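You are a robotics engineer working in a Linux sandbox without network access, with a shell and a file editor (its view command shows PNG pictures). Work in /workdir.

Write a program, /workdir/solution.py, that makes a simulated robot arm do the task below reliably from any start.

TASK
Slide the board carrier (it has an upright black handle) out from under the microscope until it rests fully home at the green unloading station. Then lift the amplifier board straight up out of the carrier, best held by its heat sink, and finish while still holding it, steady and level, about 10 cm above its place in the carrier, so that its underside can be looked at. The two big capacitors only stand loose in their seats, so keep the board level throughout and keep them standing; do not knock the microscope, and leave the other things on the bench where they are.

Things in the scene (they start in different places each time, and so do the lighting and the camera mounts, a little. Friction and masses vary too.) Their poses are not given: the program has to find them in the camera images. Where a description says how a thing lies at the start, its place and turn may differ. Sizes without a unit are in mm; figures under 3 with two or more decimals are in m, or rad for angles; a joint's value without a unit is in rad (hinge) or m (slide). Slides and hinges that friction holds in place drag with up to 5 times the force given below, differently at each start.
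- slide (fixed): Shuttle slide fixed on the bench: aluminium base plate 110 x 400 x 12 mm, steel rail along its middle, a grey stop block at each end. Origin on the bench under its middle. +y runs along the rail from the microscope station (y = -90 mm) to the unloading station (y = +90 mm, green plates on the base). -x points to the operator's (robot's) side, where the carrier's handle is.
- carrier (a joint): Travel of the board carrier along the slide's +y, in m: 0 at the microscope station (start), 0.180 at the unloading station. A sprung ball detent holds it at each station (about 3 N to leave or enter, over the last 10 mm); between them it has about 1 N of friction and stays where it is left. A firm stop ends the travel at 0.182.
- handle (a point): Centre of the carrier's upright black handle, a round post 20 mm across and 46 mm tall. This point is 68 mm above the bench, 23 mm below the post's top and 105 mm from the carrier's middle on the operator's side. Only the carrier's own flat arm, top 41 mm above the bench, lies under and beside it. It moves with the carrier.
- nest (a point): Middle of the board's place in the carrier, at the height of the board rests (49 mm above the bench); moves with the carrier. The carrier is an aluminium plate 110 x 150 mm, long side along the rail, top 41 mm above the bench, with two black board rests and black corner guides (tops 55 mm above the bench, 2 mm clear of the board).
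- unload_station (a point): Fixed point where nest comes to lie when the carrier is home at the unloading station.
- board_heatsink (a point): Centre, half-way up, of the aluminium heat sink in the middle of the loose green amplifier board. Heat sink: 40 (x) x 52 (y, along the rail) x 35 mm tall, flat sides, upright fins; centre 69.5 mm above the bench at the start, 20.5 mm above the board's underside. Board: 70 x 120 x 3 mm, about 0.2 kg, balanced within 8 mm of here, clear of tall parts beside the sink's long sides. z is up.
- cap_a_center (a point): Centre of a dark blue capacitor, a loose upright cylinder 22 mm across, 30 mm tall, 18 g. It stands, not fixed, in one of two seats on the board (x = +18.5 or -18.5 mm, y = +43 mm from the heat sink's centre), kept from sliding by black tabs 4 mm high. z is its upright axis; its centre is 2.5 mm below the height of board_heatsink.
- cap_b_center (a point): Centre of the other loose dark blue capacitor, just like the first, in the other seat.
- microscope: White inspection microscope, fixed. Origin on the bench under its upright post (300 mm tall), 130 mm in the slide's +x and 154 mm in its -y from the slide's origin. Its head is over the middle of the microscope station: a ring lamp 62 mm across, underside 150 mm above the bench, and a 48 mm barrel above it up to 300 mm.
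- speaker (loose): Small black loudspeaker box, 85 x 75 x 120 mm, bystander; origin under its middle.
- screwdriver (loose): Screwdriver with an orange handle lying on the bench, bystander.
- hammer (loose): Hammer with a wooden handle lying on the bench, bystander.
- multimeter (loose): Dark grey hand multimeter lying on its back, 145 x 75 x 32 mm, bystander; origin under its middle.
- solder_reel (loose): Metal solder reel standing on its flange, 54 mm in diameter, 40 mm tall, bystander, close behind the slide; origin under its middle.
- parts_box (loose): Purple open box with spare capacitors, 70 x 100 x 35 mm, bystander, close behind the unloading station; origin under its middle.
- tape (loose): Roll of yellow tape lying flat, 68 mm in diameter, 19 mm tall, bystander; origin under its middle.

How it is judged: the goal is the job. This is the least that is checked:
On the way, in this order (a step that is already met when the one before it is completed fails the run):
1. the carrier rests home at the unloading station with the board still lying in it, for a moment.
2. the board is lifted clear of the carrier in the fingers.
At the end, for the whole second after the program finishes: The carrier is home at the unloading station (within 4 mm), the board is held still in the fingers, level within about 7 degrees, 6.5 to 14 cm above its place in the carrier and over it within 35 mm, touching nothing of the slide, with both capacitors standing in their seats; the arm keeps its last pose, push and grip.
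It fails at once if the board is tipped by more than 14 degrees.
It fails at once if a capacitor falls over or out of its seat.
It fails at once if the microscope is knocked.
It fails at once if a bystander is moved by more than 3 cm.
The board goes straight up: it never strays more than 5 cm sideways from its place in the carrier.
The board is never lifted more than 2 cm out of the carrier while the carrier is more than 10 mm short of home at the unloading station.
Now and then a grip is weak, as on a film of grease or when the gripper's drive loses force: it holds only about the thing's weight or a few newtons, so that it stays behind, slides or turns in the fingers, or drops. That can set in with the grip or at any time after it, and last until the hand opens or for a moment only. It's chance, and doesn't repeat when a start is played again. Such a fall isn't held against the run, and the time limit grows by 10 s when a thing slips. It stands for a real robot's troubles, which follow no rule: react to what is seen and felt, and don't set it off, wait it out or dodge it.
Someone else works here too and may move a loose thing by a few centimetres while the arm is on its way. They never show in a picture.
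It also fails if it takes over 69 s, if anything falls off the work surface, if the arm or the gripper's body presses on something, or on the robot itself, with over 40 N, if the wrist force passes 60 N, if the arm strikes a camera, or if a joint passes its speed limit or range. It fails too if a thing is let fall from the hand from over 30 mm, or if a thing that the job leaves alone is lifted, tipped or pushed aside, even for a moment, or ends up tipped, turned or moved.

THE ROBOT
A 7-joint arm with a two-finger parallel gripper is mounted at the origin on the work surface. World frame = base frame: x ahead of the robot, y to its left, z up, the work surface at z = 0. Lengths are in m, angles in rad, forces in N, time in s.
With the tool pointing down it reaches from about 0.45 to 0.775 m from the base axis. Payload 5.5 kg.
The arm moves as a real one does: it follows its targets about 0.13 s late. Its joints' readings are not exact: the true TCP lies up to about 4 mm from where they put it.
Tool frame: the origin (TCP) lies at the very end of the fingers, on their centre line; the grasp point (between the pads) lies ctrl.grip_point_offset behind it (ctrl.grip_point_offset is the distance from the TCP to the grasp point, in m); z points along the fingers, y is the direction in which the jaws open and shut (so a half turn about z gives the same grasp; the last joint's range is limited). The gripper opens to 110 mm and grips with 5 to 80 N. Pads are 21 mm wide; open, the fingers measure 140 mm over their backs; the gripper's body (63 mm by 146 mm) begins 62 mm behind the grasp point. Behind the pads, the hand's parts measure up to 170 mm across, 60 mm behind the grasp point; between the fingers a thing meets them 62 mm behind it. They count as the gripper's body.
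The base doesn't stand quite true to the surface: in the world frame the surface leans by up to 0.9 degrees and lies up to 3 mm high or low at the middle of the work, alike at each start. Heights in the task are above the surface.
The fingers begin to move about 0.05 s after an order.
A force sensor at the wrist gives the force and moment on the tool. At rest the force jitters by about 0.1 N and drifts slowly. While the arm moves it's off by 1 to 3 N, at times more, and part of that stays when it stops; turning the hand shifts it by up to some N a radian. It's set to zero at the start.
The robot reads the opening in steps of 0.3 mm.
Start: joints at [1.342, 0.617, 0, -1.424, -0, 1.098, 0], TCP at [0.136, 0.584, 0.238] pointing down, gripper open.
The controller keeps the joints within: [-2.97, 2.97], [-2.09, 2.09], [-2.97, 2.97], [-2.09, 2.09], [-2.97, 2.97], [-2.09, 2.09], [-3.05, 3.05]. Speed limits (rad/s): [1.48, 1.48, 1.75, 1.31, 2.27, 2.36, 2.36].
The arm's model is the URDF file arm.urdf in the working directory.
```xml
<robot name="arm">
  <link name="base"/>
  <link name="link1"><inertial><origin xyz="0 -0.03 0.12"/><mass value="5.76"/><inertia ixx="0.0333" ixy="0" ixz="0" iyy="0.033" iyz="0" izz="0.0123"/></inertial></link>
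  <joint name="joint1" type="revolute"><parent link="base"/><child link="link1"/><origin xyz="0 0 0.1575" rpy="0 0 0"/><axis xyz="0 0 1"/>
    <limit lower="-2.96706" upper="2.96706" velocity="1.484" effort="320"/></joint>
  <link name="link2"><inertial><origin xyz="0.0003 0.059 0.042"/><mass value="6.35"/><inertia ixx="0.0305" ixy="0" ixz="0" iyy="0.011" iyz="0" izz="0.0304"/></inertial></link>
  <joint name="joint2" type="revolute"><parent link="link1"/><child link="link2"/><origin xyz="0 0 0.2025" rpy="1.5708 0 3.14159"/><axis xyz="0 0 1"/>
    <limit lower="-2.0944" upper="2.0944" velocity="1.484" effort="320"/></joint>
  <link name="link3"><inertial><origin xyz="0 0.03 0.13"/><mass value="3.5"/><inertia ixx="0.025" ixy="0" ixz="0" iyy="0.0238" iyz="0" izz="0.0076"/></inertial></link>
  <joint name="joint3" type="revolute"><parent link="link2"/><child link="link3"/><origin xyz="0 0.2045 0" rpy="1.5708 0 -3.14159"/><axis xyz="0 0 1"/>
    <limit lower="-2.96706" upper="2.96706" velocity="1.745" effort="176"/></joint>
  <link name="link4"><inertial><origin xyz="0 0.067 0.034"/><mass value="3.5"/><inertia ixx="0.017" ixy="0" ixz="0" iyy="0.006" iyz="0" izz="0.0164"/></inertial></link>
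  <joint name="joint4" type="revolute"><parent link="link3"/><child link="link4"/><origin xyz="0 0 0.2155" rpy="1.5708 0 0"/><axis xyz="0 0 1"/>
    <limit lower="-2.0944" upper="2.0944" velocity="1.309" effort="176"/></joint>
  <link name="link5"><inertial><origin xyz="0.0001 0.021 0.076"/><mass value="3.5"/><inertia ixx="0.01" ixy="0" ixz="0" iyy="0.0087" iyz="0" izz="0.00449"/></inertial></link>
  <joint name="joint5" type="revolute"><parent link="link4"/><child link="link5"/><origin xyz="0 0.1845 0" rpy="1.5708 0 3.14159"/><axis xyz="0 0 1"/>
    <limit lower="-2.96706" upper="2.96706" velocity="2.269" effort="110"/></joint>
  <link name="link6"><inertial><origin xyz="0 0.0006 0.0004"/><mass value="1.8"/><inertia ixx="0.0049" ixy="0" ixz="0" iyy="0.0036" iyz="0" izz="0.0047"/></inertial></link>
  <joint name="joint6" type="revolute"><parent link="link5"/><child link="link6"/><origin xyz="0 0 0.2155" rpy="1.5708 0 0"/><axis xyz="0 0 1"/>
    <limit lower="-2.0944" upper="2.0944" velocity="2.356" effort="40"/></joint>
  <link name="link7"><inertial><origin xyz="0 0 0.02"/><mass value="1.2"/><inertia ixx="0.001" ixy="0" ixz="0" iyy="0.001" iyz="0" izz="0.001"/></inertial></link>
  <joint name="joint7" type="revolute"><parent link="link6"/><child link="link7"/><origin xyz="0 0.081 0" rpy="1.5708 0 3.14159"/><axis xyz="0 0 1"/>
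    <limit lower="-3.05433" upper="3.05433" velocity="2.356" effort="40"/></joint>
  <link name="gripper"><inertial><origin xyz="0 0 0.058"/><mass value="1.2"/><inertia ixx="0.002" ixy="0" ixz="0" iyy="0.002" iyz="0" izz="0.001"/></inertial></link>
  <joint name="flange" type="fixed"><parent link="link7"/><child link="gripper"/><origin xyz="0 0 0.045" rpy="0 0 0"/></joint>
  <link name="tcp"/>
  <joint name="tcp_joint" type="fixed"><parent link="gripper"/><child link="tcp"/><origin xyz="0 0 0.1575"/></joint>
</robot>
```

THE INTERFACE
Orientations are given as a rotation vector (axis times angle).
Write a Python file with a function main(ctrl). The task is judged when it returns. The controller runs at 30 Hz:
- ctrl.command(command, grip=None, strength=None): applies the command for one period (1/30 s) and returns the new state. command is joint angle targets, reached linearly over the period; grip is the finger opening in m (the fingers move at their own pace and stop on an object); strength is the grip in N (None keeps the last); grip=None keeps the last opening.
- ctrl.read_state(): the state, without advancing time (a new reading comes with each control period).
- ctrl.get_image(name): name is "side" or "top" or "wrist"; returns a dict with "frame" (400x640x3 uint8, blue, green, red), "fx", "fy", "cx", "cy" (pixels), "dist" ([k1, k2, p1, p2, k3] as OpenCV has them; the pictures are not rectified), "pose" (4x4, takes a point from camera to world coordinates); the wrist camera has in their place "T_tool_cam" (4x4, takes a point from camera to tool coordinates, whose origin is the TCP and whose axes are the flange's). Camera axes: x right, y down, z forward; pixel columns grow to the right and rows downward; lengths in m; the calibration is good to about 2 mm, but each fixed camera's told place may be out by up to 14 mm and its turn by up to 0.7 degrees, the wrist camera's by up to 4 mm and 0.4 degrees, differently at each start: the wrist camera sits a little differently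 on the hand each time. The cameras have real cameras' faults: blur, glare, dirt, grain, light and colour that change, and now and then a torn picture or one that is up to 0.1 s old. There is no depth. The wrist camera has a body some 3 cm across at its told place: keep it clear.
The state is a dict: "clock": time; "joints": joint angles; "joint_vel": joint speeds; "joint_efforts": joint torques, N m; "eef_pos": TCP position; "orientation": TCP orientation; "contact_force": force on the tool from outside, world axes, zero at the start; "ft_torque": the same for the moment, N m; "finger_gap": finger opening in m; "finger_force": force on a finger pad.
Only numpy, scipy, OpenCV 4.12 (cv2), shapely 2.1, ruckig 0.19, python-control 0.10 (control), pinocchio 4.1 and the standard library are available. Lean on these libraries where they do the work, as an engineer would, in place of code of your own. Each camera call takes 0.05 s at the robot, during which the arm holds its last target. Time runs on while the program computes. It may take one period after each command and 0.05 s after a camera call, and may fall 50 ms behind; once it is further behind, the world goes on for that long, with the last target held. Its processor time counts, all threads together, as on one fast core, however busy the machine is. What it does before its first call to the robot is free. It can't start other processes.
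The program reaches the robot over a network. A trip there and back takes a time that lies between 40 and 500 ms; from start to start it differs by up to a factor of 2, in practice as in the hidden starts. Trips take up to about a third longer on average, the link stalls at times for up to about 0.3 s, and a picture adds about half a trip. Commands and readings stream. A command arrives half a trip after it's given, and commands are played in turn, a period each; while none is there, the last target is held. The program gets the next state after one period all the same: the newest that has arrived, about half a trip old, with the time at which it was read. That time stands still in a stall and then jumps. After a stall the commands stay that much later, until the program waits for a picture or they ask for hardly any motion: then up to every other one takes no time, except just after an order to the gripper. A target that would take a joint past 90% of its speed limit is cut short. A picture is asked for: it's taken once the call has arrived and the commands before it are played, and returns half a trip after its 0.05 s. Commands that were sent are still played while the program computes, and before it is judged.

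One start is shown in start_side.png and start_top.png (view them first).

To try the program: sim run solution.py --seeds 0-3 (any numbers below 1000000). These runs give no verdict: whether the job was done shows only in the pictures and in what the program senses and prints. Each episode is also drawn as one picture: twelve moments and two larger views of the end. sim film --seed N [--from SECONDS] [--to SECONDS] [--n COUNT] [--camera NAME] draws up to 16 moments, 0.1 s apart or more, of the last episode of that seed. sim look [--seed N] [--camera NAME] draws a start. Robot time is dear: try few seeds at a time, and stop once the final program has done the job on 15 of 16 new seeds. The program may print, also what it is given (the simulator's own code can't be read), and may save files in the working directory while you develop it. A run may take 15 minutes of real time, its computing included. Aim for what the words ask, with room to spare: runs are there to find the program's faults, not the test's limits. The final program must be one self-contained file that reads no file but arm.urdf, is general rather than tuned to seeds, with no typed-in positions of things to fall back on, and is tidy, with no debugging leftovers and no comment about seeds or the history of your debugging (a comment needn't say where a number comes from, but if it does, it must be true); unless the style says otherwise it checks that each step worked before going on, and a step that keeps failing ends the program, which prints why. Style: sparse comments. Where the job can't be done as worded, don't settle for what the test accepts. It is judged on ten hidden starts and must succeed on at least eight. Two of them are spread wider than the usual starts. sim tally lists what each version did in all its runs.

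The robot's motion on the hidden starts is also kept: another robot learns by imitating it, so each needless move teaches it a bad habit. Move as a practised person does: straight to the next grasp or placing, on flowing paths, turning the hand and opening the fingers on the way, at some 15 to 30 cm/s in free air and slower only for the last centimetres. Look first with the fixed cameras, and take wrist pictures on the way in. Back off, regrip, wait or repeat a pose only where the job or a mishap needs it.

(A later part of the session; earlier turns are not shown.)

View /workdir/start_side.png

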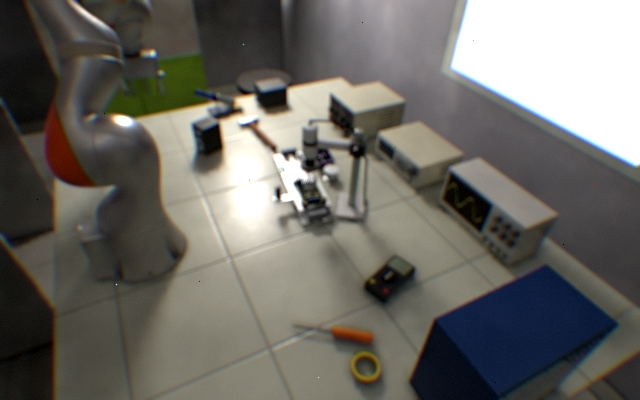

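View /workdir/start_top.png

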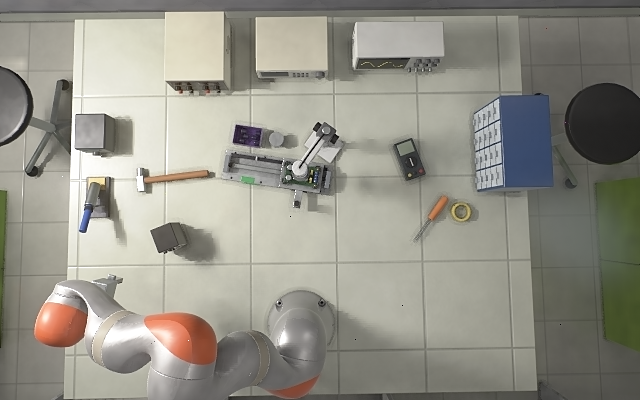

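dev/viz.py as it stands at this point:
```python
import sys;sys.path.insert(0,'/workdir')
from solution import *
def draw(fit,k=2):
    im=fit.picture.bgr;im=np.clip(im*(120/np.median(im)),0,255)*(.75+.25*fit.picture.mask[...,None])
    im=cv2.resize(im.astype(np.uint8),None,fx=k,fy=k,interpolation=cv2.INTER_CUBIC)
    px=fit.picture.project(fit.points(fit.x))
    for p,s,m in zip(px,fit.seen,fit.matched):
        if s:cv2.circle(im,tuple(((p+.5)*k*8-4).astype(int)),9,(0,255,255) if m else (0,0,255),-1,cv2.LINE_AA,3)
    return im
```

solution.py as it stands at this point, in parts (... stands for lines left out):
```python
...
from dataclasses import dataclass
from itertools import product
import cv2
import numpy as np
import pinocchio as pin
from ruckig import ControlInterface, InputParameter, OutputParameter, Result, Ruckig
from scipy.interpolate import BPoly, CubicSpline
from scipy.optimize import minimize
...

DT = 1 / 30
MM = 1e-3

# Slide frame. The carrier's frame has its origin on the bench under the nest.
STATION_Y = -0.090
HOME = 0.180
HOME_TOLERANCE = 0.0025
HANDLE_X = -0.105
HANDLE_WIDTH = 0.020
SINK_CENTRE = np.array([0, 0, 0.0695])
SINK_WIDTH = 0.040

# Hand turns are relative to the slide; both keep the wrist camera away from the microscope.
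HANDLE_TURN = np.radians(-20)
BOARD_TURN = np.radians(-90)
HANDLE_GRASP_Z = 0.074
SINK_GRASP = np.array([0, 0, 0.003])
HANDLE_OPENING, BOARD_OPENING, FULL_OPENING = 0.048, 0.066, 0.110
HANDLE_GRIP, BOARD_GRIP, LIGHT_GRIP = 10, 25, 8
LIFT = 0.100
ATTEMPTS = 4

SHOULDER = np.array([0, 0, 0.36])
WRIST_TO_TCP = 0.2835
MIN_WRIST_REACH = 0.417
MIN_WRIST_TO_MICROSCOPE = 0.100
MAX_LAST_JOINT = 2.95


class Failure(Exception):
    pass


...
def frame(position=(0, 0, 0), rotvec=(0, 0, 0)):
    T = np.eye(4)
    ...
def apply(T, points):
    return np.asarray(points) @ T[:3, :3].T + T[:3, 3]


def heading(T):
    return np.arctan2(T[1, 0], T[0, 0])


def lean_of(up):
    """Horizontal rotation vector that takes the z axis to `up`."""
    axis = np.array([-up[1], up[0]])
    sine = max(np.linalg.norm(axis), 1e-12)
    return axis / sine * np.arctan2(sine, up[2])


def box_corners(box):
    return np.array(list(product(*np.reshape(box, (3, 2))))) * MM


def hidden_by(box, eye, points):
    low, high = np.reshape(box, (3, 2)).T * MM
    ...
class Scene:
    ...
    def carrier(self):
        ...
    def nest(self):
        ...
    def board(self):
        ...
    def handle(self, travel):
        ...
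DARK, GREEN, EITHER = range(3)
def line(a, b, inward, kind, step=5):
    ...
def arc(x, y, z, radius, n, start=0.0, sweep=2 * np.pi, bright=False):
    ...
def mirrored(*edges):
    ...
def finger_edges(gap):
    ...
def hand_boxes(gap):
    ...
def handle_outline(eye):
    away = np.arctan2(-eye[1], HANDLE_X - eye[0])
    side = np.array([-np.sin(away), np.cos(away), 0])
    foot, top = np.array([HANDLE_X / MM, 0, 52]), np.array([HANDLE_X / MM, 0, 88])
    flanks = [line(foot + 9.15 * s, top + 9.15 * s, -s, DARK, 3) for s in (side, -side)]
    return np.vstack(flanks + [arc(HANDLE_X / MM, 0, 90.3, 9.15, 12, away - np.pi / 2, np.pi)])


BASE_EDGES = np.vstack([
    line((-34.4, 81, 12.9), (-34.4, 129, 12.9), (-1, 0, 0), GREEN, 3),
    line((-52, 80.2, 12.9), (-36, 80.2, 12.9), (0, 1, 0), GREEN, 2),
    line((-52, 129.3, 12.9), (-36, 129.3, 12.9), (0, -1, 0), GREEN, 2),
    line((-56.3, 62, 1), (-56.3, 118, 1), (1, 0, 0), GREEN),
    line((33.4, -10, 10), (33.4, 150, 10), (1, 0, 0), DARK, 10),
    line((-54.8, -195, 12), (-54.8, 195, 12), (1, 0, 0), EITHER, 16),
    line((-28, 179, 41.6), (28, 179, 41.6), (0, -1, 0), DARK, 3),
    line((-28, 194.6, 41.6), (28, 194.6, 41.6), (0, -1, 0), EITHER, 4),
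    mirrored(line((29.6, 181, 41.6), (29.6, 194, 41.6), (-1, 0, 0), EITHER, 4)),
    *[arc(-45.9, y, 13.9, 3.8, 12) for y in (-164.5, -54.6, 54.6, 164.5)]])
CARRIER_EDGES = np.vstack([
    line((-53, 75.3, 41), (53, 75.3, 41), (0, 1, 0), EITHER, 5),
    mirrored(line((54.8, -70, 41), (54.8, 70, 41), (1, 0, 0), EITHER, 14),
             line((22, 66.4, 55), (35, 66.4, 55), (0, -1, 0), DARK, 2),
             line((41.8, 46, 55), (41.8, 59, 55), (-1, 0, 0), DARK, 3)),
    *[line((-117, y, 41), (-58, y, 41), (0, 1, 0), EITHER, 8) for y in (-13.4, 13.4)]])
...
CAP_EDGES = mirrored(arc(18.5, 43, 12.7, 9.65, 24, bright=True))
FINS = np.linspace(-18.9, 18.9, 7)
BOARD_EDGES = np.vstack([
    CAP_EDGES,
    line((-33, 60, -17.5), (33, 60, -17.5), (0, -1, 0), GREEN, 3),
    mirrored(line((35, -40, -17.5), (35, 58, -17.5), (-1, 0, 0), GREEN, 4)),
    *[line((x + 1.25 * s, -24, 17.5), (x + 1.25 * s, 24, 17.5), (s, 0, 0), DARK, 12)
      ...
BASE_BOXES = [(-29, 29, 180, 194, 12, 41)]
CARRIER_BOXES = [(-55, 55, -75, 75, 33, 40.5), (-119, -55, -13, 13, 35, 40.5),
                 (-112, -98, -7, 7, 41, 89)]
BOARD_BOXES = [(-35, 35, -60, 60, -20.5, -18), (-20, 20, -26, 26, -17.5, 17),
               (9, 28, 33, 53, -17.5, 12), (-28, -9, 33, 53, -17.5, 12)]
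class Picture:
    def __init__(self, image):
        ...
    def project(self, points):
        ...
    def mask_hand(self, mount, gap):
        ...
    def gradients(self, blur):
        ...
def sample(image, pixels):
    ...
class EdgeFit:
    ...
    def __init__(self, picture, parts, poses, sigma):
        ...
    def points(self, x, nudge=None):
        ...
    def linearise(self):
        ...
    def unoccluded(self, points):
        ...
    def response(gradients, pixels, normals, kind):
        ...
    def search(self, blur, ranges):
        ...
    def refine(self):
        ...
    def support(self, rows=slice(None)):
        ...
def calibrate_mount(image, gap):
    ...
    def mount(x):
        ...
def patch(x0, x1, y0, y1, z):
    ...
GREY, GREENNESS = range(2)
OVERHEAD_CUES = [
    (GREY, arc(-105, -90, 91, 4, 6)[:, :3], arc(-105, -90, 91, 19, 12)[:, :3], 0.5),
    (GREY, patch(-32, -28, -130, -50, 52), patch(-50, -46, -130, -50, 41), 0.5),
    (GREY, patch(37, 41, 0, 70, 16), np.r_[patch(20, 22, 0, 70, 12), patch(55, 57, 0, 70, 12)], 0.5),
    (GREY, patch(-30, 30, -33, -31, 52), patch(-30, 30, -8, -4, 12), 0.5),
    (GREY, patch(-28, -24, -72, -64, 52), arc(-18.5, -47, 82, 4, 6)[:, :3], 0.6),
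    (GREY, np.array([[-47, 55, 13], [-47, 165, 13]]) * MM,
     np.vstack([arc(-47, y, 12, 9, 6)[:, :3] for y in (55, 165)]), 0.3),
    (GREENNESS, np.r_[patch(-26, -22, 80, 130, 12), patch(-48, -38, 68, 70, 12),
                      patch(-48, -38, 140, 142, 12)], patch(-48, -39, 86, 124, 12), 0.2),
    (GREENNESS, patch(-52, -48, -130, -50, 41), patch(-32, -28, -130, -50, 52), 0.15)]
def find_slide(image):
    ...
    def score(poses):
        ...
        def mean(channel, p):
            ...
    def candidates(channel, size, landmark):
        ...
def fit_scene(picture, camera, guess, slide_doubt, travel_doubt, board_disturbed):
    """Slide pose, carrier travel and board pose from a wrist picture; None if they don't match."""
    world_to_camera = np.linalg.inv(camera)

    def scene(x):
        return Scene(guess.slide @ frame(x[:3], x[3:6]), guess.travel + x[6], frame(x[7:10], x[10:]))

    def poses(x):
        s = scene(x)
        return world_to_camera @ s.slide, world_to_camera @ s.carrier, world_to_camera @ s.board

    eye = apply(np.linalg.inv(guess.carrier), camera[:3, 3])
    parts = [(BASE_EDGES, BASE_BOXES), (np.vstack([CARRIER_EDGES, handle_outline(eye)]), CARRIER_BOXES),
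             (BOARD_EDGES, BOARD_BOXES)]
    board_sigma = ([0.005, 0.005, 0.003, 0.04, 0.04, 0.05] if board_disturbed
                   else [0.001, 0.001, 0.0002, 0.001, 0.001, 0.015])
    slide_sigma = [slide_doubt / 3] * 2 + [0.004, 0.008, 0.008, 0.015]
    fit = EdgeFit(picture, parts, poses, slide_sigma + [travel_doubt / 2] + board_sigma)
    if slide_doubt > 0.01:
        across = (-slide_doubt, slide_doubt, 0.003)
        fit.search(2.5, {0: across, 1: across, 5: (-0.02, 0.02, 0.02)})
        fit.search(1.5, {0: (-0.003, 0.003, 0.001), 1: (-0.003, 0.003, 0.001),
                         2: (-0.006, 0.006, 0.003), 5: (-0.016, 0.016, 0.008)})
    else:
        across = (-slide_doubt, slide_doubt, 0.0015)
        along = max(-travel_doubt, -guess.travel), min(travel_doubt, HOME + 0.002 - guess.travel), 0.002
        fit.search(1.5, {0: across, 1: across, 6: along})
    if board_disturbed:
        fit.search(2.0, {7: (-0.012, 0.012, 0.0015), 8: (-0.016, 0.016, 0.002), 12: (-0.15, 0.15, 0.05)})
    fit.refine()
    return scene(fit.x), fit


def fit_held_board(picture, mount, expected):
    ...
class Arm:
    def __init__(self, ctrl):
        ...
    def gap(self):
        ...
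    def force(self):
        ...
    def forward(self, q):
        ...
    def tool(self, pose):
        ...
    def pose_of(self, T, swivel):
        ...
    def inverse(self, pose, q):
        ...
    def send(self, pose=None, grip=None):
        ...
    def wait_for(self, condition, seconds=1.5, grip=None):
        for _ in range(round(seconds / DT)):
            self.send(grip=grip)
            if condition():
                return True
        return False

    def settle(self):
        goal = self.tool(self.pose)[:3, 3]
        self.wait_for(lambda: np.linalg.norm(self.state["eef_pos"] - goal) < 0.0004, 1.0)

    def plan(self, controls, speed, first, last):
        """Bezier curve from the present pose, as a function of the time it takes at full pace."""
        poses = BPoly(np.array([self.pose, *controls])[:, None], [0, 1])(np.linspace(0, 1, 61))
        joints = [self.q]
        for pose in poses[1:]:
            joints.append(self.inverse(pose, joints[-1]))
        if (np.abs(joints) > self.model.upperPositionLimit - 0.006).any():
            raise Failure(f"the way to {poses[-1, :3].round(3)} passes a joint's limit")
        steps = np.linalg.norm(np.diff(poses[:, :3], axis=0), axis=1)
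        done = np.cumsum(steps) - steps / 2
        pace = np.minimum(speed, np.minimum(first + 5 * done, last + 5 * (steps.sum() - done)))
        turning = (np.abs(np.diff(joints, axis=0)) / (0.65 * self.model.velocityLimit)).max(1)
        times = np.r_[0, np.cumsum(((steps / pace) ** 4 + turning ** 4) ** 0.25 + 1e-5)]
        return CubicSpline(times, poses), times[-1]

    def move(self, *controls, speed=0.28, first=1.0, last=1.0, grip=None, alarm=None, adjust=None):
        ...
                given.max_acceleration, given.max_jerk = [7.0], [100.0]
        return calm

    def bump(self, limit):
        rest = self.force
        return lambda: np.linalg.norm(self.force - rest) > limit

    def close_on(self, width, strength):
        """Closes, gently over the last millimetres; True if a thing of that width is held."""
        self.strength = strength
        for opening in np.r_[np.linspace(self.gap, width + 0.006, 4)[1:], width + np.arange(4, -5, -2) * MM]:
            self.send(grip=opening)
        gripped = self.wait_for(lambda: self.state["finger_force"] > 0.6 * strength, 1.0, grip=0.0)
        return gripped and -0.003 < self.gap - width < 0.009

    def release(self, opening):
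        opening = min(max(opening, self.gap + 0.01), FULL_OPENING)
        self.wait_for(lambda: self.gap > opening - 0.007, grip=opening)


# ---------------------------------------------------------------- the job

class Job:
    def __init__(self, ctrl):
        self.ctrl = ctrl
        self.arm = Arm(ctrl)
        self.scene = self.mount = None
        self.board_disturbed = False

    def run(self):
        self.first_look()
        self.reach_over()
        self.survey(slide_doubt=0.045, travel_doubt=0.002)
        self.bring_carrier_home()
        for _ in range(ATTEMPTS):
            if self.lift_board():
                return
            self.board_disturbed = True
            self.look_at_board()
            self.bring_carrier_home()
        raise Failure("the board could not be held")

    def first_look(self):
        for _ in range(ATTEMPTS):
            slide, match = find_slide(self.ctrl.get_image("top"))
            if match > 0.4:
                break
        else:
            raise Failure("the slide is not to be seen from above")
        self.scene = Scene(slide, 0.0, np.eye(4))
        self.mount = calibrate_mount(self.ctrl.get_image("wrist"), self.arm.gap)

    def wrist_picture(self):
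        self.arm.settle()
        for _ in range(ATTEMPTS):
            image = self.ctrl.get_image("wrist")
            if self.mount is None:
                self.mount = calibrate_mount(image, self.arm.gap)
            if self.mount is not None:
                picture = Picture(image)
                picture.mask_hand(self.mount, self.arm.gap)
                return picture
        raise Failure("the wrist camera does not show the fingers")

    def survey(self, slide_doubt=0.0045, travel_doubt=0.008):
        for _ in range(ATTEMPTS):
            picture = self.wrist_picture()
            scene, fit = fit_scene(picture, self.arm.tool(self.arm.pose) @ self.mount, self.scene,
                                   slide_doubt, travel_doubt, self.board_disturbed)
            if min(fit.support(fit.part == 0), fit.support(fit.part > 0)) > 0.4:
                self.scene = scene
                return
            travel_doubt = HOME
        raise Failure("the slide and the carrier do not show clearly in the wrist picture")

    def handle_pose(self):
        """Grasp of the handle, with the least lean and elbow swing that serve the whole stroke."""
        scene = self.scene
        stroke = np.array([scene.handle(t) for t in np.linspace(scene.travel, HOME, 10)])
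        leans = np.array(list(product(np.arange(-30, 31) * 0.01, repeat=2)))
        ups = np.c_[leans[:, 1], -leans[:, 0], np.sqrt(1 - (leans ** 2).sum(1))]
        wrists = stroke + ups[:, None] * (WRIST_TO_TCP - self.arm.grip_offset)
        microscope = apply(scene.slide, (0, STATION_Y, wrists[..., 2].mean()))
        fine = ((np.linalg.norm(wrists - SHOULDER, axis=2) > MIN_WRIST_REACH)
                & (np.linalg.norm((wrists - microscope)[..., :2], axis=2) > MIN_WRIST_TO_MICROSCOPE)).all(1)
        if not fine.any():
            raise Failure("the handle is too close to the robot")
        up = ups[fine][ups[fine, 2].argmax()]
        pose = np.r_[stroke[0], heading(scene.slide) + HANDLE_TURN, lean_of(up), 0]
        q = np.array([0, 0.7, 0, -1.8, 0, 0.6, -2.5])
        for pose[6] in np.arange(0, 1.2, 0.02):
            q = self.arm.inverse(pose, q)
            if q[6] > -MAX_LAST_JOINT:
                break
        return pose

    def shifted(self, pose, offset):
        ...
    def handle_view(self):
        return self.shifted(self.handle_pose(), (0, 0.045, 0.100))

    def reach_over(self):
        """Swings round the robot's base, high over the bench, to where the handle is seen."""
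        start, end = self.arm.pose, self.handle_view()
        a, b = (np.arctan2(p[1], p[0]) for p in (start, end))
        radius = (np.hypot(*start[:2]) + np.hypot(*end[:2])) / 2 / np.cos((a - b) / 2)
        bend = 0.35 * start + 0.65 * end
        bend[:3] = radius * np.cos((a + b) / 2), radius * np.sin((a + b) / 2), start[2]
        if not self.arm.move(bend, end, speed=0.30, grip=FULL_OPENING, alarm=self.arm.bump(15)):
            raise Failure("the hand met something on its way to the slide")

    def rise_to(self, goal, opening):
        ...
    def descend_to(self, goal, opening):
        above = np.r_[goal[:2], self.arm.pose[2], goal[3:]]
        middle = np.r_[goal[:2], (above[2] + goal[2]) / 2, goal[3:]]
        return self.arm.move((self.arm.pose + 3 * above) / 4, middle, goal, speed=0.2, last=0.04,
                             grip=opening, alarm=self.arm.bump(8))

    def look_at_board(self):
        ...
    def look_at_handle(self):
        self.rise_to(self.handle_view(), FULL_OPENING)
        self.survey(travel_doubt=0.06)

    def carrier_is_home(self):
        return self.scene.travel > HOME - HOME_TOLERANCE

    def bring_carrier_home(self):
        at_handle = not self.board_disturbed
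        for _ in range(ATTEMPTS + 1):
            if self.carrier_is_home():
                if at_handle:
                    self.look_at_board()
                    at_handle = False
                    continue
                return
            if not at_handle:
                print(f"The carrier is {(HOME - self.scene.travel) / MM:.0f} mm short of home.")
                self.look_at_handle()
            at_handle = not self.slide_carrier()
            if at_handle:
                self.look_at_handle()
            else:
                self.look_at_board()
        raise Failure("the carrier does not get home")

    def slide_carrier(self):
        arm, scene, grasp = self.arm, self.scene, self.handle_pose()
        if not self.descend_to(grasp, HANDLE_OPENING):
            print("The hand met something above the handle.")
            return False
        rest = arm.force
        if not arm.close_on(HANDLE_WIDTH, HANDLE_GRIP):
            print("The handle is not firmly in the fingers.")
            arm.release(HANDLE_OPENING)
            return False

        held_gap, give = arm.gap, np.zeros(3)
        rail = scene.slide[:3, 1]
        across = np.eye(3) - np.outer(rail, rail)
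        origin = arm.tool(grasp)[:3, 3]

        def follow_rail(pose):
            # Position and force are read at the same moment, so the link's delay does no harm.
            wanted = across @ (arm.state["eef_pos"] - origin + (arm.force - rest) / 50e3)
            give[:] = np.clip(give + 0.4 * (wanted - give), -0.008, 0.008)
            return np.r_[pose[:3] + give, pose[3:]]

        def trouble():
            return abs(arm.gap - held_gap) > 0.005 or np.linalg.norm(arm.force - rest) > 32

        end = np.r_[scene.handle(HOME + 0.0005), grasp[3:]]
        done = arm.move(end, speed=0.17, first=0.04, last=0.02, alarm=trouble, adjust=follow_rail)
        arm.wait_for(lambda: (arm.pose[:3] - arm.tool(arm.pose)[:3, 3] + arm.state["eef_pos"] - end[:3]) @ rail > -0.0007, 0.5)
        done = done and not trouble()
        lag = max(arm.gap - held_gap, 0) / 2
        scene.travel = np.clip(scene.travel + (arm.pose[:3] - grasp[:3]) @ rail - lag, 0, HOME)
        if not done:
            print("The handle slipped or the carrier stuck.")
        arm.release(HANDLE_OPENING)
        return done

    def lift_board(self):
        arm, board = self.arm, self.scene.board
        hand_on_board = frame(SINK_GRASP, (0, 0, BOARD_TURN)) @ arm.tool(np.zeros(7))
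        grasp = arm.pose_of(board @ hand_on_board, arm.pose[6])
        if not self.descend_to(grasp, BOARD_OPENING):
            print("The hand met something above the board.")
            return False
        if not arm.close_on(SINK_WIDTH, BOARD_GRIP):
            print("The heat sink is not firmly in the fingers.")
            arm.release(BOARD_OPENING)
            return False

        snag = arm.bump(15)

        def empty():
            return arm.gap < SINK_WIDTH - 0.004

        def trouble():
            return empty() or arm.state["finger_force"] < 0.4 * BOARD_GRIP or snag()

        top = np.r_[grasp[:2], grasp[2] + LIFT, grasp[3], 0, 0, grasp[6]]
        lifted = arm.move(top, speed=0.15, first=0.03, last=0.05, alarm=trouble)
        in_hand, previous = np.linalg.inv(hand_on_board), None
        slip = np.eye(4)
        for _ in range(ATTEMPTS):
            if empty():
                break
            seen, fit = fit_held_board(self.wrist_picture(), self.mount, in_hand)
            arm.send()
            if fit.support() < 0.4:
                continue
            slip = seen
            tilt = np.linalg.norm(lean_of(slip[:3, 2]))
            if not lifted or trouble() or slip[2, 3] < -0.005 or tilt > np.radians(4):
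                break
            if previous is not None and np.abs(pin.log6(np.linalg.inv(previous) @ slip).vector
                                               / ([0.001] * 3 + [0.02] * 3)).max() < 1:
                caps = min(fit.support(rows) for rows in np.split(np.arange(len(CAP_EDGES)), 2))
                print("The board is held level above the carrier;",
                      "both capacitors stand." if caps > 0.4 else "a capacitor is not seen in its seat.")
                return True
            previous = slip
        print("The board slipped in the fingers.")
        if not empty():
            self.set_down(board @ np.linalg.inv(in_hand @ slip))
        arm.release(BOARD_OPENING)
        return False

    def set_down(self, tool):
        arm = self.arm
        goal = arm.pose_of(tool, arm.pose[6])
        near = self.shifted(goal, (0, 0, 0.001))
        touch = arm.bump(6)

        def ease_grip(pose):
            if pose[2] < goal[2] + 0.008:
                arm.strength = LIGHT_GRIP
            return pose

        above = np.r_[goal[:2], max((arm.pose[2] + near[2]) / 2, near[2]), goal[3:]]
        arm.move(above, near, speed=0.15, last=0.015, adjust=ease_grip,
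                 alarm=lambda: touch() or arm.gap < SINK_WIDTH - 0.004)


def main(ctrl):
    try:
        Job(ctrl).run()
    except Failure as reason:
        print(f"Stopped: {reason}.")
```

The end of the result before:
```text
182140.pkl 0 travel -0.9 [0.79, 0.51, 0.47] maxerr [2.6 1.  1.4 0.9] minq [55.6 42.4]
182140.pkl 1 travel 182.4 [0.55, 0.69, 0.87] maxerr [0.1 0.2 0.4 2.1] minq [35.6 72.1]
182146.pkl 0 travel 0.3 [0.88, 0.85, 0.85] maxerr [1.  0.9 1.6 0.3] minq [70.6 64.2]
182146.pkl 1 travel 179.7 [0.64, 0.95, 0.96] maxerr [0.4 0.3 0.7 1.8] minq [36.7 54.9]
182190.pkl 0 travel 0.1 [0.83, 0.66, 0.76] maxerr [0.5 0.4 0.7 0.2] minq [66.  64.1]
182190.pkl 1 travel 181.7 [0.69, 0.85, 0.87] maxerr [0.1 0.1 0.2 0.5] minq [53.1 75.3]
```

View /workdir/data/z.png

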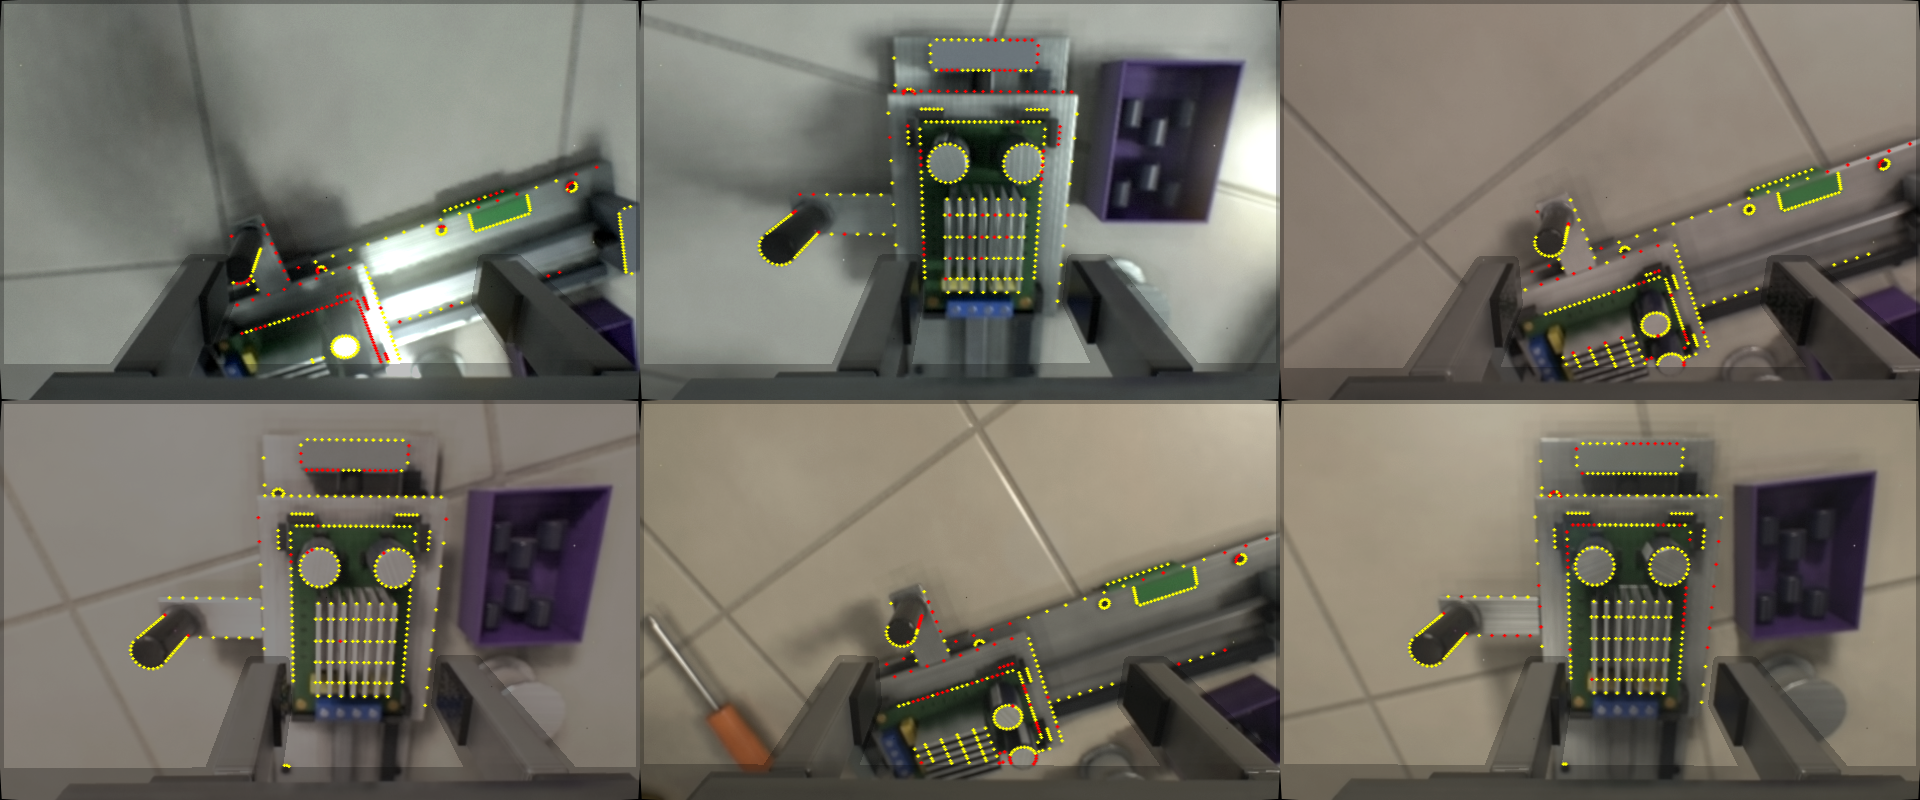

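```bash
cd /workdir; python3 - <<'E'
s=open('solution.py').read()
def rep(a,b):
    global s
    assert a in s,a
    s=s.replace(a,b)
rep("line((-28, 179, 41.6), (28, 179, 41.6), (0, -1, 0), DARK, 3)","line((-28, 179, 41.6), (28, 179, 41.6), (0, -1, 0), EITHER, 3)")
rep("HOME_TOLERANCE = 0.0025","HOME_TOLERANCE = 0.003")
rep("LIFT = 0.100\n","LIFT = 0.100\nMAX_SLIP, MAX_TURN = 0.004, np.radians(3.5)\n")
rep('''    def settle(self):
        goal = self.tool(self.pose)[:3, 3]
        self.wait_for(lambda: np.linalg.norm(self.state["eef_pos"] - goal) < 0.0004, 1.0)
''','''    def settle(self, tolerance=0.0005):
        goal = self.tool(self.pose)[:3, 3]
        if np.linalg.norm(self.state["eef_pos"] - goal) > tolerance:
            self.wait_for(lambda: np.linalg.norm(self.state["eef_pos"] - goal) < tolerance, 1.0)

    def wrist_image(self):
        image = self.ctrl.get_image("wrist")
        self.state = self.ctrl.read_state()
        return image
''')
a=s.index("    def close_on(");b=s.index("    def release(")
s=s[:a]+'''    def close_on(self, width, strength):
        """Closes, gently over the last millimetres; True if a thing of that width is held firmly."""
        self.strength = strength
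        for _ in range(2):
            for spare in (*np.linspace(self.gap - width, 0.006, 4)[1:], 0.004, 0.002, 0, -0.002, -0.004):
                self.send(grip=width + spare)
            firm = self.wait_for(lambda: self.state["finger_force"] > 0.6 * strength, 0.8, grip=0.0)
            right_width = -0.003 < self.gap - width < 0.009
            if firm or not right_width:
                return firm and right_width
            print("The grip is weak; gripping again.")
            self.release(width + 0.024)
        return False

'''+s[b:]
a=s.index("class Job:");b=s.index("    def handle_pose(")
s=s[:a]+'''class Job:
    def __init__(self, ctrl):
        self.ctrl = ctrl
        self.arm = Arm(ctrl)
        self.scene = self.mount = None
        self.board_disturbed = False

    def run(self):
        self.first_look()
        self.reach_over()
        self.survey(slide_doubt=0.045, travel_doubt=0.002)
        self.bring_carrier_home()
        for _ in range(ATTEMPTS):
            if self.lift_board():
                return
            self.board_disturbed = True
            self.look_at_board()
            if not self.carrier_is_home():
                self.look_at_handle()
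                self.bring_carrier_home()
        raise Failure("the board could not be held")

    def first_look(self):
        for _ in range(ATTEMPTS):
            slide, match = find_slide(self.ctrl.get_image("top"))
            if match > 0.4:
                break
        else:
            raise Failure("the slide is not to be seen from above")
        self.scene = Scene(slide, 0.0, np.eye(4))
        self.mount = calibrate_mount(self.arm.wrist_image(), self.arm.gap)

    def wrist_picture(self):
        self.arm.settle()
        for _ in range(ATTEMPTS):
            image = self.arm.wrist_image()
            if self.mount is None:
                self.mount = calibrate_mount(image, self.arm.gap)
            if self.mount is not None:
                picture = Picture(image)
                picture.mask_hand(self.mount, self.arm.gap)
                return picture
        raise Failure("the wrist camera does not show the fingers")

    def survey(self, slide_doubt=NEAR_DOUBT, travel_doubt=0.008):
        for _ in range(ATTEMPTS):
            picture = self.wrist_picture()
            scene, fit = fit_scene(picture, self.arm.tool(self.arm.pose) @ self.mount, self.scene,
                                   slide_doubt, travel_doubt, self.board_disturbed)
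            slide_known = slide_doubt == NEAR_DOUBT or fit.support(fit.part == 0) > MIN_SUPPORT
            if slide_known and fit.support(fit.part > 0) > MIN_SUPPORT:
                self.scene = scene
                return
            if slide_doubt == NEAR_DOUBT:
                travel_doubt = HOME
            elif slide_known:
                self.scene.slide, slide_doubt, travel_doubt = scene.slide, NEAR_DOUBT, HOME
        raise Failure("the slide and the carrier do not show clearly in the wrist picture")

'''+s[b:]
rep("ATTEMPTS = 4\n","ATTEMPTS = 4\nMIN_SUPPORT = 0.4\nNEAR_DOUBT = 0.0045\n")
rep("if slide_doubt > 0.01:","if slide_doubt > NEAR_DOUBT:")
rep("(0, 0.045, 0.100)","(0, 0.035, 0.100)");rep("self.arm.bump(15)):\n            raise","self.arm.bump(25)):\n            raise");rep("self.arm.bump(8)","self.arm.bump(10)")
rep("self.survey(travel_doubt=0.06)","self.survey(travel_doubt=HOME)")
a=s.index("    def bring_carrier_home(");b=s.index("    def slide_carrier(")
s=s[:a]+'''    def bring_carrier_home(self):
        """Starts over the handle and ends over the board."""
        for _ in range(ATTEMPTS):
            if self.carrier_is_home() or self.slide_carrier():
                self.look_at_board()
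                if self.carrier_is_home():
                    return
                print(f"The carrier is {(HOME - self.scene.travel) / MM:.0f} mm short of home.")
            self.look_at_handle()
        raise Failure("the carrier does not get home")

'''+s[b:]
a=s.index("        arm.wait_for(lambda: (arm.pose[:3] - arm.tool");b=s.index("        done = done and not")
s=s[:a]+"        arm.settle(0.001)\n"+s[b:]
a=s.index("        snag = arm.bump(15)");b=s.index("def main(")
s=s[:a]+'''        snag = arm.bump(15)
        top = np.r_[grasp[:2], grasp[2] + LIFT, grasp[3], 0, 0, grasp[6]]
        lifted = arm.move(top, speed=0.15, first=0.03, last=0.05,
                          alarm=lambda: self.grip_failed() or snag())
        in_hand = np.linalg.inv(hand_on_board)
        slip, steady, caps_stand = self.watch_board(in_hand)
        if lifted and steady and not self.grip_failed():
            print("The carrier is home and the board is held above it;",
                  "both capacitors stand." if caps_stand else "the capacitors are not both seen standing.")
            return True
        print("The board stuck or slipped in the fingers.")
        if not self.hand_empty():
            self.set_down(board @ np.linalg.inv(in_hand @ slip))
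        arm.release(BOARD_OPENING)
        return False

    def hand_empty(self):
        return self.arm.gap < SINK_WIDTH - 0.004

    def grip_failed(self):
        return self.hand_empty() or self.arm.state["finger_force"] < 0.4 * BOARD_GRIP

    def watch_board(self, in_hand):
        """The board's shift in the hand, whether it sits steady, and whether its capacitors stand."""
        slips, caps_stand = [], False
        for _ in range(ATTEMPTS):
            if self.hand_empty():
                break
            slip, fit = fit_held_board(self.wrist_picture(), self.mount, in_hand)
            if fit.support() < MIN_SUPPORT:
                continue
            slips.append(slip)
            caps_stand = all(fit.support(cap) > MIN_SUPPORT for cap in np.split(np.arange(len(CAP_EDGES)), 2))
            slipped = [not is_small(s, MAX_SLIP, MAX_TURN) for s in slips[-2:]]
            if self.grip_failed() or slipped == [True, True]:
                return slip, False, caps_stand
            if slipped == [False, False] and is_small(np.linalg.inv(slips[-2]) @ slip, 0.001, 0.02):
                return slip, True, caps_stand
        if not self.hand_empty():
            print("The pictures of the held board are unclear.")
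        slip = slips[-1] if slips else np.eye(4)
        return slip, is_small(slip, MAX_SLIP, MAX_TURN), caps_stand

    def set_down(self, tool):
        arm = self.arm
        goal = self.shifted(arm.pose_of(tool, arm.pose[6]), (0, 0, 0.001))
        above = np.r_[goal[:2], max((arm.pose[2] + goal[2]) / 2, goal[2]), goal[3:]]
        touch = arm.bump(6)

        def ease_grip(pose):
            if pose[2] < goal[2] + 0.008:
                arm.strength = LIGHT_GRIP
            return pose

        arm.move(above, goal, speed=0.15, last=0.015, adjust=ease_grip,
                 alarm=lambda: touch() or self.hand_empty())
        arm.settle(0.001)


'''+s[b:]
rep('''def lean_of(up):''','''def is_small(T, shift, turn):
    return np.linalg.norm(T[:3, 3]) < shift and np.linalg.norm(pin.log3(T[:3, :3])) < turn


def lean_of(up):''')
open('solution.py','w').write(s)
E
cat > dev/kin.py <<'E'
import sys;sys.path.insert(0,'dev')
from viz import *
import solution as so
np.set_printoptions(precision=0,suppress=True,linewidth=200)
class Fake:
    grip_point_offset=.0125
    def __init__(s):s.q=np.array([1.342,.6173,0,-1.4244,0,1.0983,0]);s.gap=.11;s.w=.02;s.Q=[];s.arm=None;s.st=0
    def read_state(s):return dict(joints=s.q,eef_pos=s.arm.forward(s.q)[:3,3] if s.arm else 0,contact_force=np.zeros(3),finger_gap=s.gap,finger_force=s.st if s.gap<=s.w else 0)
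    def command(s,q,g=None,st=None):
        s.q=q;s.Q.append(q);s.st=st
        if g is not None:s.gap=max(g,s.w)
        return s.read_state()
def cyl(P,r,z0,z1):
    d=np.hypot(P[:,0],P[:,1]+.09)-r;h=np.maximum(z0-P[:,2],P[:,2]-z1);return np.hypot(np.maximum(d,0),np.maximum(h,0))
rng=np.random.default_rng(1);R=[]
body=np.array([[x,y,z] for x in(-.032,0,.032) for y in np.linspace(-.085,.085,13) for z in np.linspace(-.158,-.072,5)])
for n in range(150):
    x,y,a=rng.uniform(.49,.68),rng.uniform(-.26,.26),rng.uniform(-.45,.45);S=frame((x,y,.003),(0,0,a))
    c=Fake();J=Job(c);c.arm=J.arm;e=rng.uniform(-.025,.025,2)
    def fl():J.scene=Scene(frame((x+e[0],y+e[1],0),(0,0,a+rng.uniform(-.02,.02))),0,np.eye(4))
    def sv(**k):
        J.scene.slide=S
        if J.scene.travel>.1:c.w=.04
    J.first_look=fl;J.survey=sv;J.watch_board=lambda h:(np.eye(4),True,True);so.print=lambda *a:None
    try:J.run()
    except Failure as f:print('FAIL',round(x,3),round(y,3),round(np.degrees(a)),f);continue
    Si=np.linalg.inv(S);cl=np.full(4,1.);lean=0
    for q in c.Q[::2]:
        T=Si@J.arm.forward(q);D=lambda P:min(cyl(P,.031,.15,.17).min(),cyl(P,.024,.15,.3).min())
        cl=np.minimum(cl,[D(apply(T,body)),D(apply(T,[[0,0,-.2025]]))-.06,D(apply(T,[[0,0,-.2835]]))-.08,D(apply(T,[[-.082,.017,-.138]]))-.025]);lean=max(lean,np.degrees(np.arccos(-T[2,2])))
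    Q=np.array(c.Q);v=(np.abs(np.diff(Q,axis=0))*30/J.arm.model.velocityLimit).max()
    R.append([*cl*1000,lean,v*100,np.abs(Q[:,2]).max()*100,np.abs(Q[:,3]).max()*100,np.abs(Q[:,5]).min()*100,np.abs(Q[:,6]).max()*100,len(Q)/3,x*1000,y*1000,np.degrees(a)])
R=np.array(R);print('body l7 l6 cam lean v q3 q4 minq6 q7 T');print(np.percentile(R,[0,5,50,95,100],axis=0));print(R[np.argsort(R[:,:4].min(1))[:6]])
E
OMP_NUM_THREADS=1 python3 dev/kin.py
```

```text
FAIL 0.529 -0.124 13 the way to [ 0. -0.  0.] passes a joint's limit
FAIL 0.648 -0.227 17 the way to [ 1. -0.  0.] passes a joint's limit
FAIL 0.514 -0.144 3 the way to [ 0. -0.  0.] passes a joint's limit
FAIL 0.496 -0.163 9 the way to [ 0. -0.  0.] passes a joint's limit
FAIL 0.648 -0.233 17 the way to [ 1. -0.  0.] passes a joint's limit
FAIL 0.566 -0.077 24 the way to [ 0. -0.  0.] passes a joint's limit
FAIL 0.507 -0.151 25 the way to [ 0. -0.  0.] passes a joint's limit
FAIL 0.56 -0.09 11 the way to [ 0. -0.  0.] passes a joint's limit
FAIL 0.509 0.012 18 the handle is too close to the robot
FAIL 0.553 -0.094 15 the way to [ 0. -0.  0.] passes a joint's limit
FAIL 0.505 -0.188 13 the way to [ 0. -0.  0.] passes a joint's limit
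FAIL 0.492 -0.09 22 the way to [ 0. -0.  0.] passes a joint's limit
FAIL 0.636 -0.203 23 the way to [ 1. -0.  0.] passes a joint's limit
FAIL 0.586 -0.22 22 the way to [ 1. -0.  0.] passes a joint's limit
FAIL 0.491 0.006 12 the handle is too close to the robot
FAIL 0.498 -0.204 1 the way to [ 0. -0.  0.] passes a joint's limit
body l7 l6 cam lean v q3 q4 minq6 q7 T
[[   0.   13.    5.   90.    0.   62.    0.  153.   46.  196.   95.  494. -256.  -26.]
 [  25.   17.    8.  121.    0.   63.    0.  158.   48.  215.   97.  508. -220.  -22.]
 [  36.   21.   13.  135.    0.   64.    0.  190.   59.  288.  104.  579.   31.   -5.]
 [  36.   21.   13.  135.   10.   64.   93.  207.   84.  303.  117.  672.  232.   22.]
 [  37.   21.   13.  135.   20.   64.  118.  208.  110.  304.  122.  680.  254.   25.]]
[[   0.   20.   13.  106.    0.   64.  118.  204.  101.  302.  120.  526. -218.   18.]
 [   0.   20.   13.   90.    0.   64.  118.  198.  102.  300.  122.  535. -242.   14.]
 [  35.   13.    5.  128.   20.   62.    0.  208.   58.  248.  102.  498.   15.   -2.]
 [   5.   21.   13.  105.    0.   64.  118.  176.  107.  299.  119.  632. -194.   16.]
 [  36.   15.    6.  130.   11.   63.    0.  207.   57.  241.  104.  510.  -55.  -19.]
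 [  36.   16.    7.  130.   12.   63.    0.  207.   61.  212.   96.  497.  139.  -13.]]
/workdir/dev/kin.py:30: RuntimeWarning: invalid value encountered in arccos
  cl=np.minimum(cl,[D(apply(T,body)),D(apply(T,[[0,0,-.2025]]))-.06,D(apply(T,[[0,0,-.2835]]))-.08,D(apply(T,[[-.082,.017,-.138]]))-.025]);lean=max(lean,np.degrees(np.arccos(-T[2,2])))
```

```bash
cd /workdir; python3 - <<'E'
s=open('solution.py').read()
def rep(a,b):
    global s
    assert a in s,a
    s=s.replace(a,b)
a=s.index("    def handle_pose(");b=s.index("        if not self.arm.move(bend, end")
s=s[:a]+'''    def posture(self, stroke):
        """Hand pose at the first of these points, with the least lean and swing that serve them all."""
        slide = self.scene.slide
        leans = np.array(list(product(np.arange(-35, 36) * 0.01, repeat=2)))
        ups = np.c_[leans, np.sqrt(1 - (leans ** 2).sum(1))]
        wrists = stroke + ups[:, None] * (WRIST_TO_TCP - self.arm.grip_offset)
        reach = np.linalg.norm(wrists - SHOULDER, axis=2)
        room = np.linalg.norm((wrists - apply(slide, (0, STATION_Y, 0)))[..., :2], axis=2)
        ups = ups[((reach > MIN_WRIST_REACH) & (room > MIN_WRIST_TO_MICROSCOPE)).all(1)]
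        if not len(ups):
            raise Failure("the handle is too close to the robot")
        lean = lean_of(ups[ups[:, 2].argmax()])
        q = np.array([0, 0.7, 0, -1.8, 0, 0.6, -2.5])
        # Swinging the elbow out and turning the hand less both spare the last joint.
        for swing in np.arange(0, 1.1, 0.02):
            pose = np.r_[stroke[0], heading(slide) + HANDLE_TURN - 0.35 * swing, lean, swing]
            q = self.arm.inverse(pose, q)
            if q[6] > -MAX_LAST_JOINT:
                break
        return pose

    def handle_grasp(self):
        return self.posture(np.array([self.scene.handle(t) for t in np.linspace(self.scene.travel, HOME, 10)]))

    def handle_view(self):
        return self.posture(apply(self.scene.carrier, [(HANDLE_X, 0.035, HANDLE_GRASP_Z + 0.100)]))

    def reach_over(self):
        """Goes to where the handle is seen, high over the bench, as straight as the arm's reach allows."""
        start, end = self.arm.pose, self.handle_view()
        bend = 0.35 * start + 0.65 * end
        bend[:3] = *(start[:2] + end[:2]) / 2, start[2]
        nearest = min(0.45, np.hypot(*end[:2]) - 0.002)
        while np.hypot(*bezier(start, bend, end)[:, :2].T).min() < nearest:
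            bend[:2] *= 1.02
'''+s[b:]
rep("self.handle_pose()","self.handle_grasp()")
rep("MAX_LAST_JOINT = 2.95","MAX_LAST_JOINT = 2.98")
rep("BPoly(np.array([self.pose, *controls])[:, None], [0, 1])(np.linspace(0, 1, 61))","bezier(self.pose, *controls)")
rep("def box_corners","def bezier(*controls):\n    return BPoly(np.array(controls)[:, None], [0, 1])(np.linspace(0, 1, 61))\n\n\ndef box_corners")
rep("        goal = self.shifted(arm.pose_of(tool, arm.pose[6]), (0, 0, 0.001))\n","        goal = arm.pose_of(frame((0, 0, 0.001)) @ tool, arm.pose[6])\n")
open('solution.py','w').write(s)
E
sed -i 's/range(150)/range(400)/;s/np.arccos(-T\[2,2\])/np.arccos(min(1,-T[2,2]))/;s/precision=0/precision=2/' dev/kin.py; OMP_NUM_THREADS=1 python3 dev/kin.py
```

```text
body l7 l6 cam lean v q3 q4 minq6 q7 T
[[   1.38    9.64    2.23  113.78    0.09   60.63    0.    168.19   46.3   196.15   94.33  490.89 -256.31  -25.68]
 [  23.66   16.66    7.56  121.53    0.09   63.19    0.    179.09   48.1   222.54   96.33  500.68 -232.88  -22.43]
 [  35.05   20.86   12.66  133.97    0.09   63.98    0.    192.57   60.11  295.75  104.    582.3   -10.31   -0.91]
 [  35.99   21.     12.66  135.      9.46   64.11   68.1   207.54   75.02  302.5   112.67  670.52  229.03   23.37]
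 [  36.64   21.     12.66  135.     19.33   64.66  102.    208.7    91.11  304.2   115.67  679.81  256.42   25.74]]
[[   1.38   17.96    2.23  124.96   19.33   64.66   86.    207.14   74.89  303.79  112.33  491.85  -89.96   22.23]
 [  31.27    9.64    2.32  122.76   18.83   60.63   22.    207.04   56.69  296.47  103.    491.05    5.99   11.67]
 [  32.69   11.12    3.56  124.47   17.62   64.61   40.    206.97   58.17  296.82  106.33  509.46   12.44   18.36]
 [  32.38   10.9     3.92  124.07   18.25   62.08   26.    207.57   56.99  296.54  105.67  493.92  -20.85    9.46]
 [  33.73   12.05    4.25  125.71   16.54   62.25   44.    208.7    57.71  297.02  106.67  499.8   -61.51    6.15]
 [   9.38   17.96    4.53  129.02   15.17   64.64   62.    207.58   56.92  304.2   115.67  498.8  -139.48    2.97]]
```

```bash
cd /workdir; sed -i 's/^MAX_LAST_JOINT = .*/MAX_LAST_JOINT = 2.95/;s/^MIN_WRIST_REACH = .*/MIN_WRIST_REACH = 0.419/' solution.py; OMP_NUM_THREADS=1 python3 dev/kin.py | head -9; cat solution.py dev/logger.py > dev/logged.py; sim run dev/logged.py --seeds 58,43,39,11
```

```text
body l7 l6 cam lean v q3 q4 minq6 q7 T
[[   0.61    9.99    2.25  113.54    0.09   60.4     0.    168.19   46.93  196.15   94.33  490.89 -256.31  -25.68]
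 [  22.9    16.25    7.34  121.52    0.09   63.14    0.    179.09   48.2   222.54   96.33  500.68 -232.88  -22.43]
 [  34.74   20.85   12.66  133.89    0.09   63.96    2.    192.57   60.22  293.83  104.    582.3   -10.31   -0.91]
 [  35.99   21.     12.66  135.     10.73   64.11   72.1   206.98   75.97  299.9   112.67  670.52  229.03   23.37]
 [  36.9    21.54   13.54  135.     19.42   64.66  106.    208.4    91.27  301.2   115.67  679.81  256.42   25.74]]
[[   0.61   18.01    2.25  124.93   19.33   64.64   90.    207.14   76.83  300.52  112.67  491.85  -89.96   22.23]
 [  31.5     9.99    3.19  123.     19.01   62.98   28.    206.66   56.99  294.76  106.    493.92  -20.85    9.46]
 [  32.87   11.15    3.45  124.7    17.3    63.58   52.    208.4    58.17  294.19  107.67  499.8   -61.51    6.15]
seed 58: ran (13.17 s, 0.17 s of it while the program computed)
  peaks (forces smoothed over 0.04 s; joint_speed as a share of its limit): {'wrist_N': 8.1, 'joint_speed': 0.63}
  printed:
    t=3.3 scene [-3.4  8.1  3.1 -0.7 -3.7 -9.8] travel 0.3 [0.3 0.1 0.  0.  0.  0.3] [0.81, 0.72, 0.65]
    t=8.7 scene [ 0.2  0.  -0.2 -2.9 -4.1 -2.9] travel 179.8 [-0.2 -0.2  0.  -0.  -0.   1.3] [0.64, 0.92, 0.87]
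    t=11.7 held [-0.   0.2 -0.4 10.1  0.1  2.8] 0.88
    t=11.8 held [-0.   0.2 -0.3  8.6 -0.   2.8] 0.87
    The carrier is home and the board is held above it; both capacitors stand.
    /workdir/data/run_189461.pkl
seed 43: ran (15.12 s, 0.14 s of it while the program computed)
  peaks (forces smoothed over 0.04 s; joint_speed as a share of its limit): {'wrist_N': 12.07, 'joint_speed': 0.62}
  printed:
    t=4.9 scene [ 1.6 -7.   4.9 -3.3 -2.8 -0.7] travel 0.2 [ 0.2  0.2  0.   0.   0.  -6.4] [0.9, 0.79, 0.81]
    t=10.4 scene [ 0.7  0.   0.2 -2.8 -1.2 -4.5] travel 180.4 [-0.  -0.1  0.  -0.  -0.   2.8] [0.66, 0.81, 0.95]
    t=13.6 held [-0.  -0.1 -0.5  7.5 -0.7 -0.3] 0.95
    t=13.8 held [-0.  -0.1 -0.6  8.8 -0.8  0.1] 0.96
    The carrier is home and the board is held above it; both capacitors stand.
    /workdir/data/run_189526.pkl
seed 39: ran (14.43 s, 0.16 s of it while the program computed)
  peaks (forces smoothed over 0.04 s; joint_speed as a share of its limit): {'wrist_N': 5.28, 'joint_speed': 0.63}
  printed:
    t=4.4 scene [-4.1  5.4  5.3 -5.9 -6.8 -1. ] travel 0.5 [ 0.1  0.1  0.   0.   0.  -2.1] [0.83, 0.56, 0.9]
    t=9.8 scene [ 0.4  0.7 -0.3 -2.5 -1.3 -0.6] travel 179.4 [-0.  -0.1 -0.  -0.  -0.   0.3] [0.6, 0.87, 0.96]
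    t=12.8 held [ 0.1  0.1 -0.5  8.6  0.3  0.1] 0.87
    t=13.1 held [ 0.1  0.1 -0.5  8.9  0.5  0.2] 0.87
    The carrier is home and the board is held above it; both capacitors stand.
    /workdir/data/run_189498.pkl
seed 11: ran (14.89 s, 0.12 s of it while the program computed)
  peaks (forces smoothed over 0.04 s; joint_speed as a share of its limit): {'wrist_N': 12.35, 'joint_speed': 0.64}
  printed:
    t=4.5 scene [19.1  5.7  5.5  1.5 -6.3 -7.6] travel 0.3 [ 0.1  0.3  0.  -0.   0.  -0.7] [0.82, 0.73, 0.81]
    t=10.2 scene [ 0.9 -0.8 -1.3 -0.2 -5.9  2.3] travel 181.2 [-0.1 -0.1  0.  -0.  -0.1  0.6] [0.49, 0.93, 0.98]
    t=13.3 held [-0.1  0.1 -0.4  7.2 -0.6  1.8] 0.94
    t=13.5 held [-0.1  0.1 -0.4  7.1 -0.6  1.7] 0.95
    The carrier is home and the board is held above it; both capacitors stand.
    /workdir/data/run_189514.pkl
seed 11 drawn, picture: /workdir/pics/film_11_11.png
seed 39 drawn, picture: /workdir/pics/film_11_39.png
seed 43 drawn, picture: /workdir/pics/film_11_43.png
seed 58 drawn, picture: /workdir/pics/film_11_58.png
4 run
```

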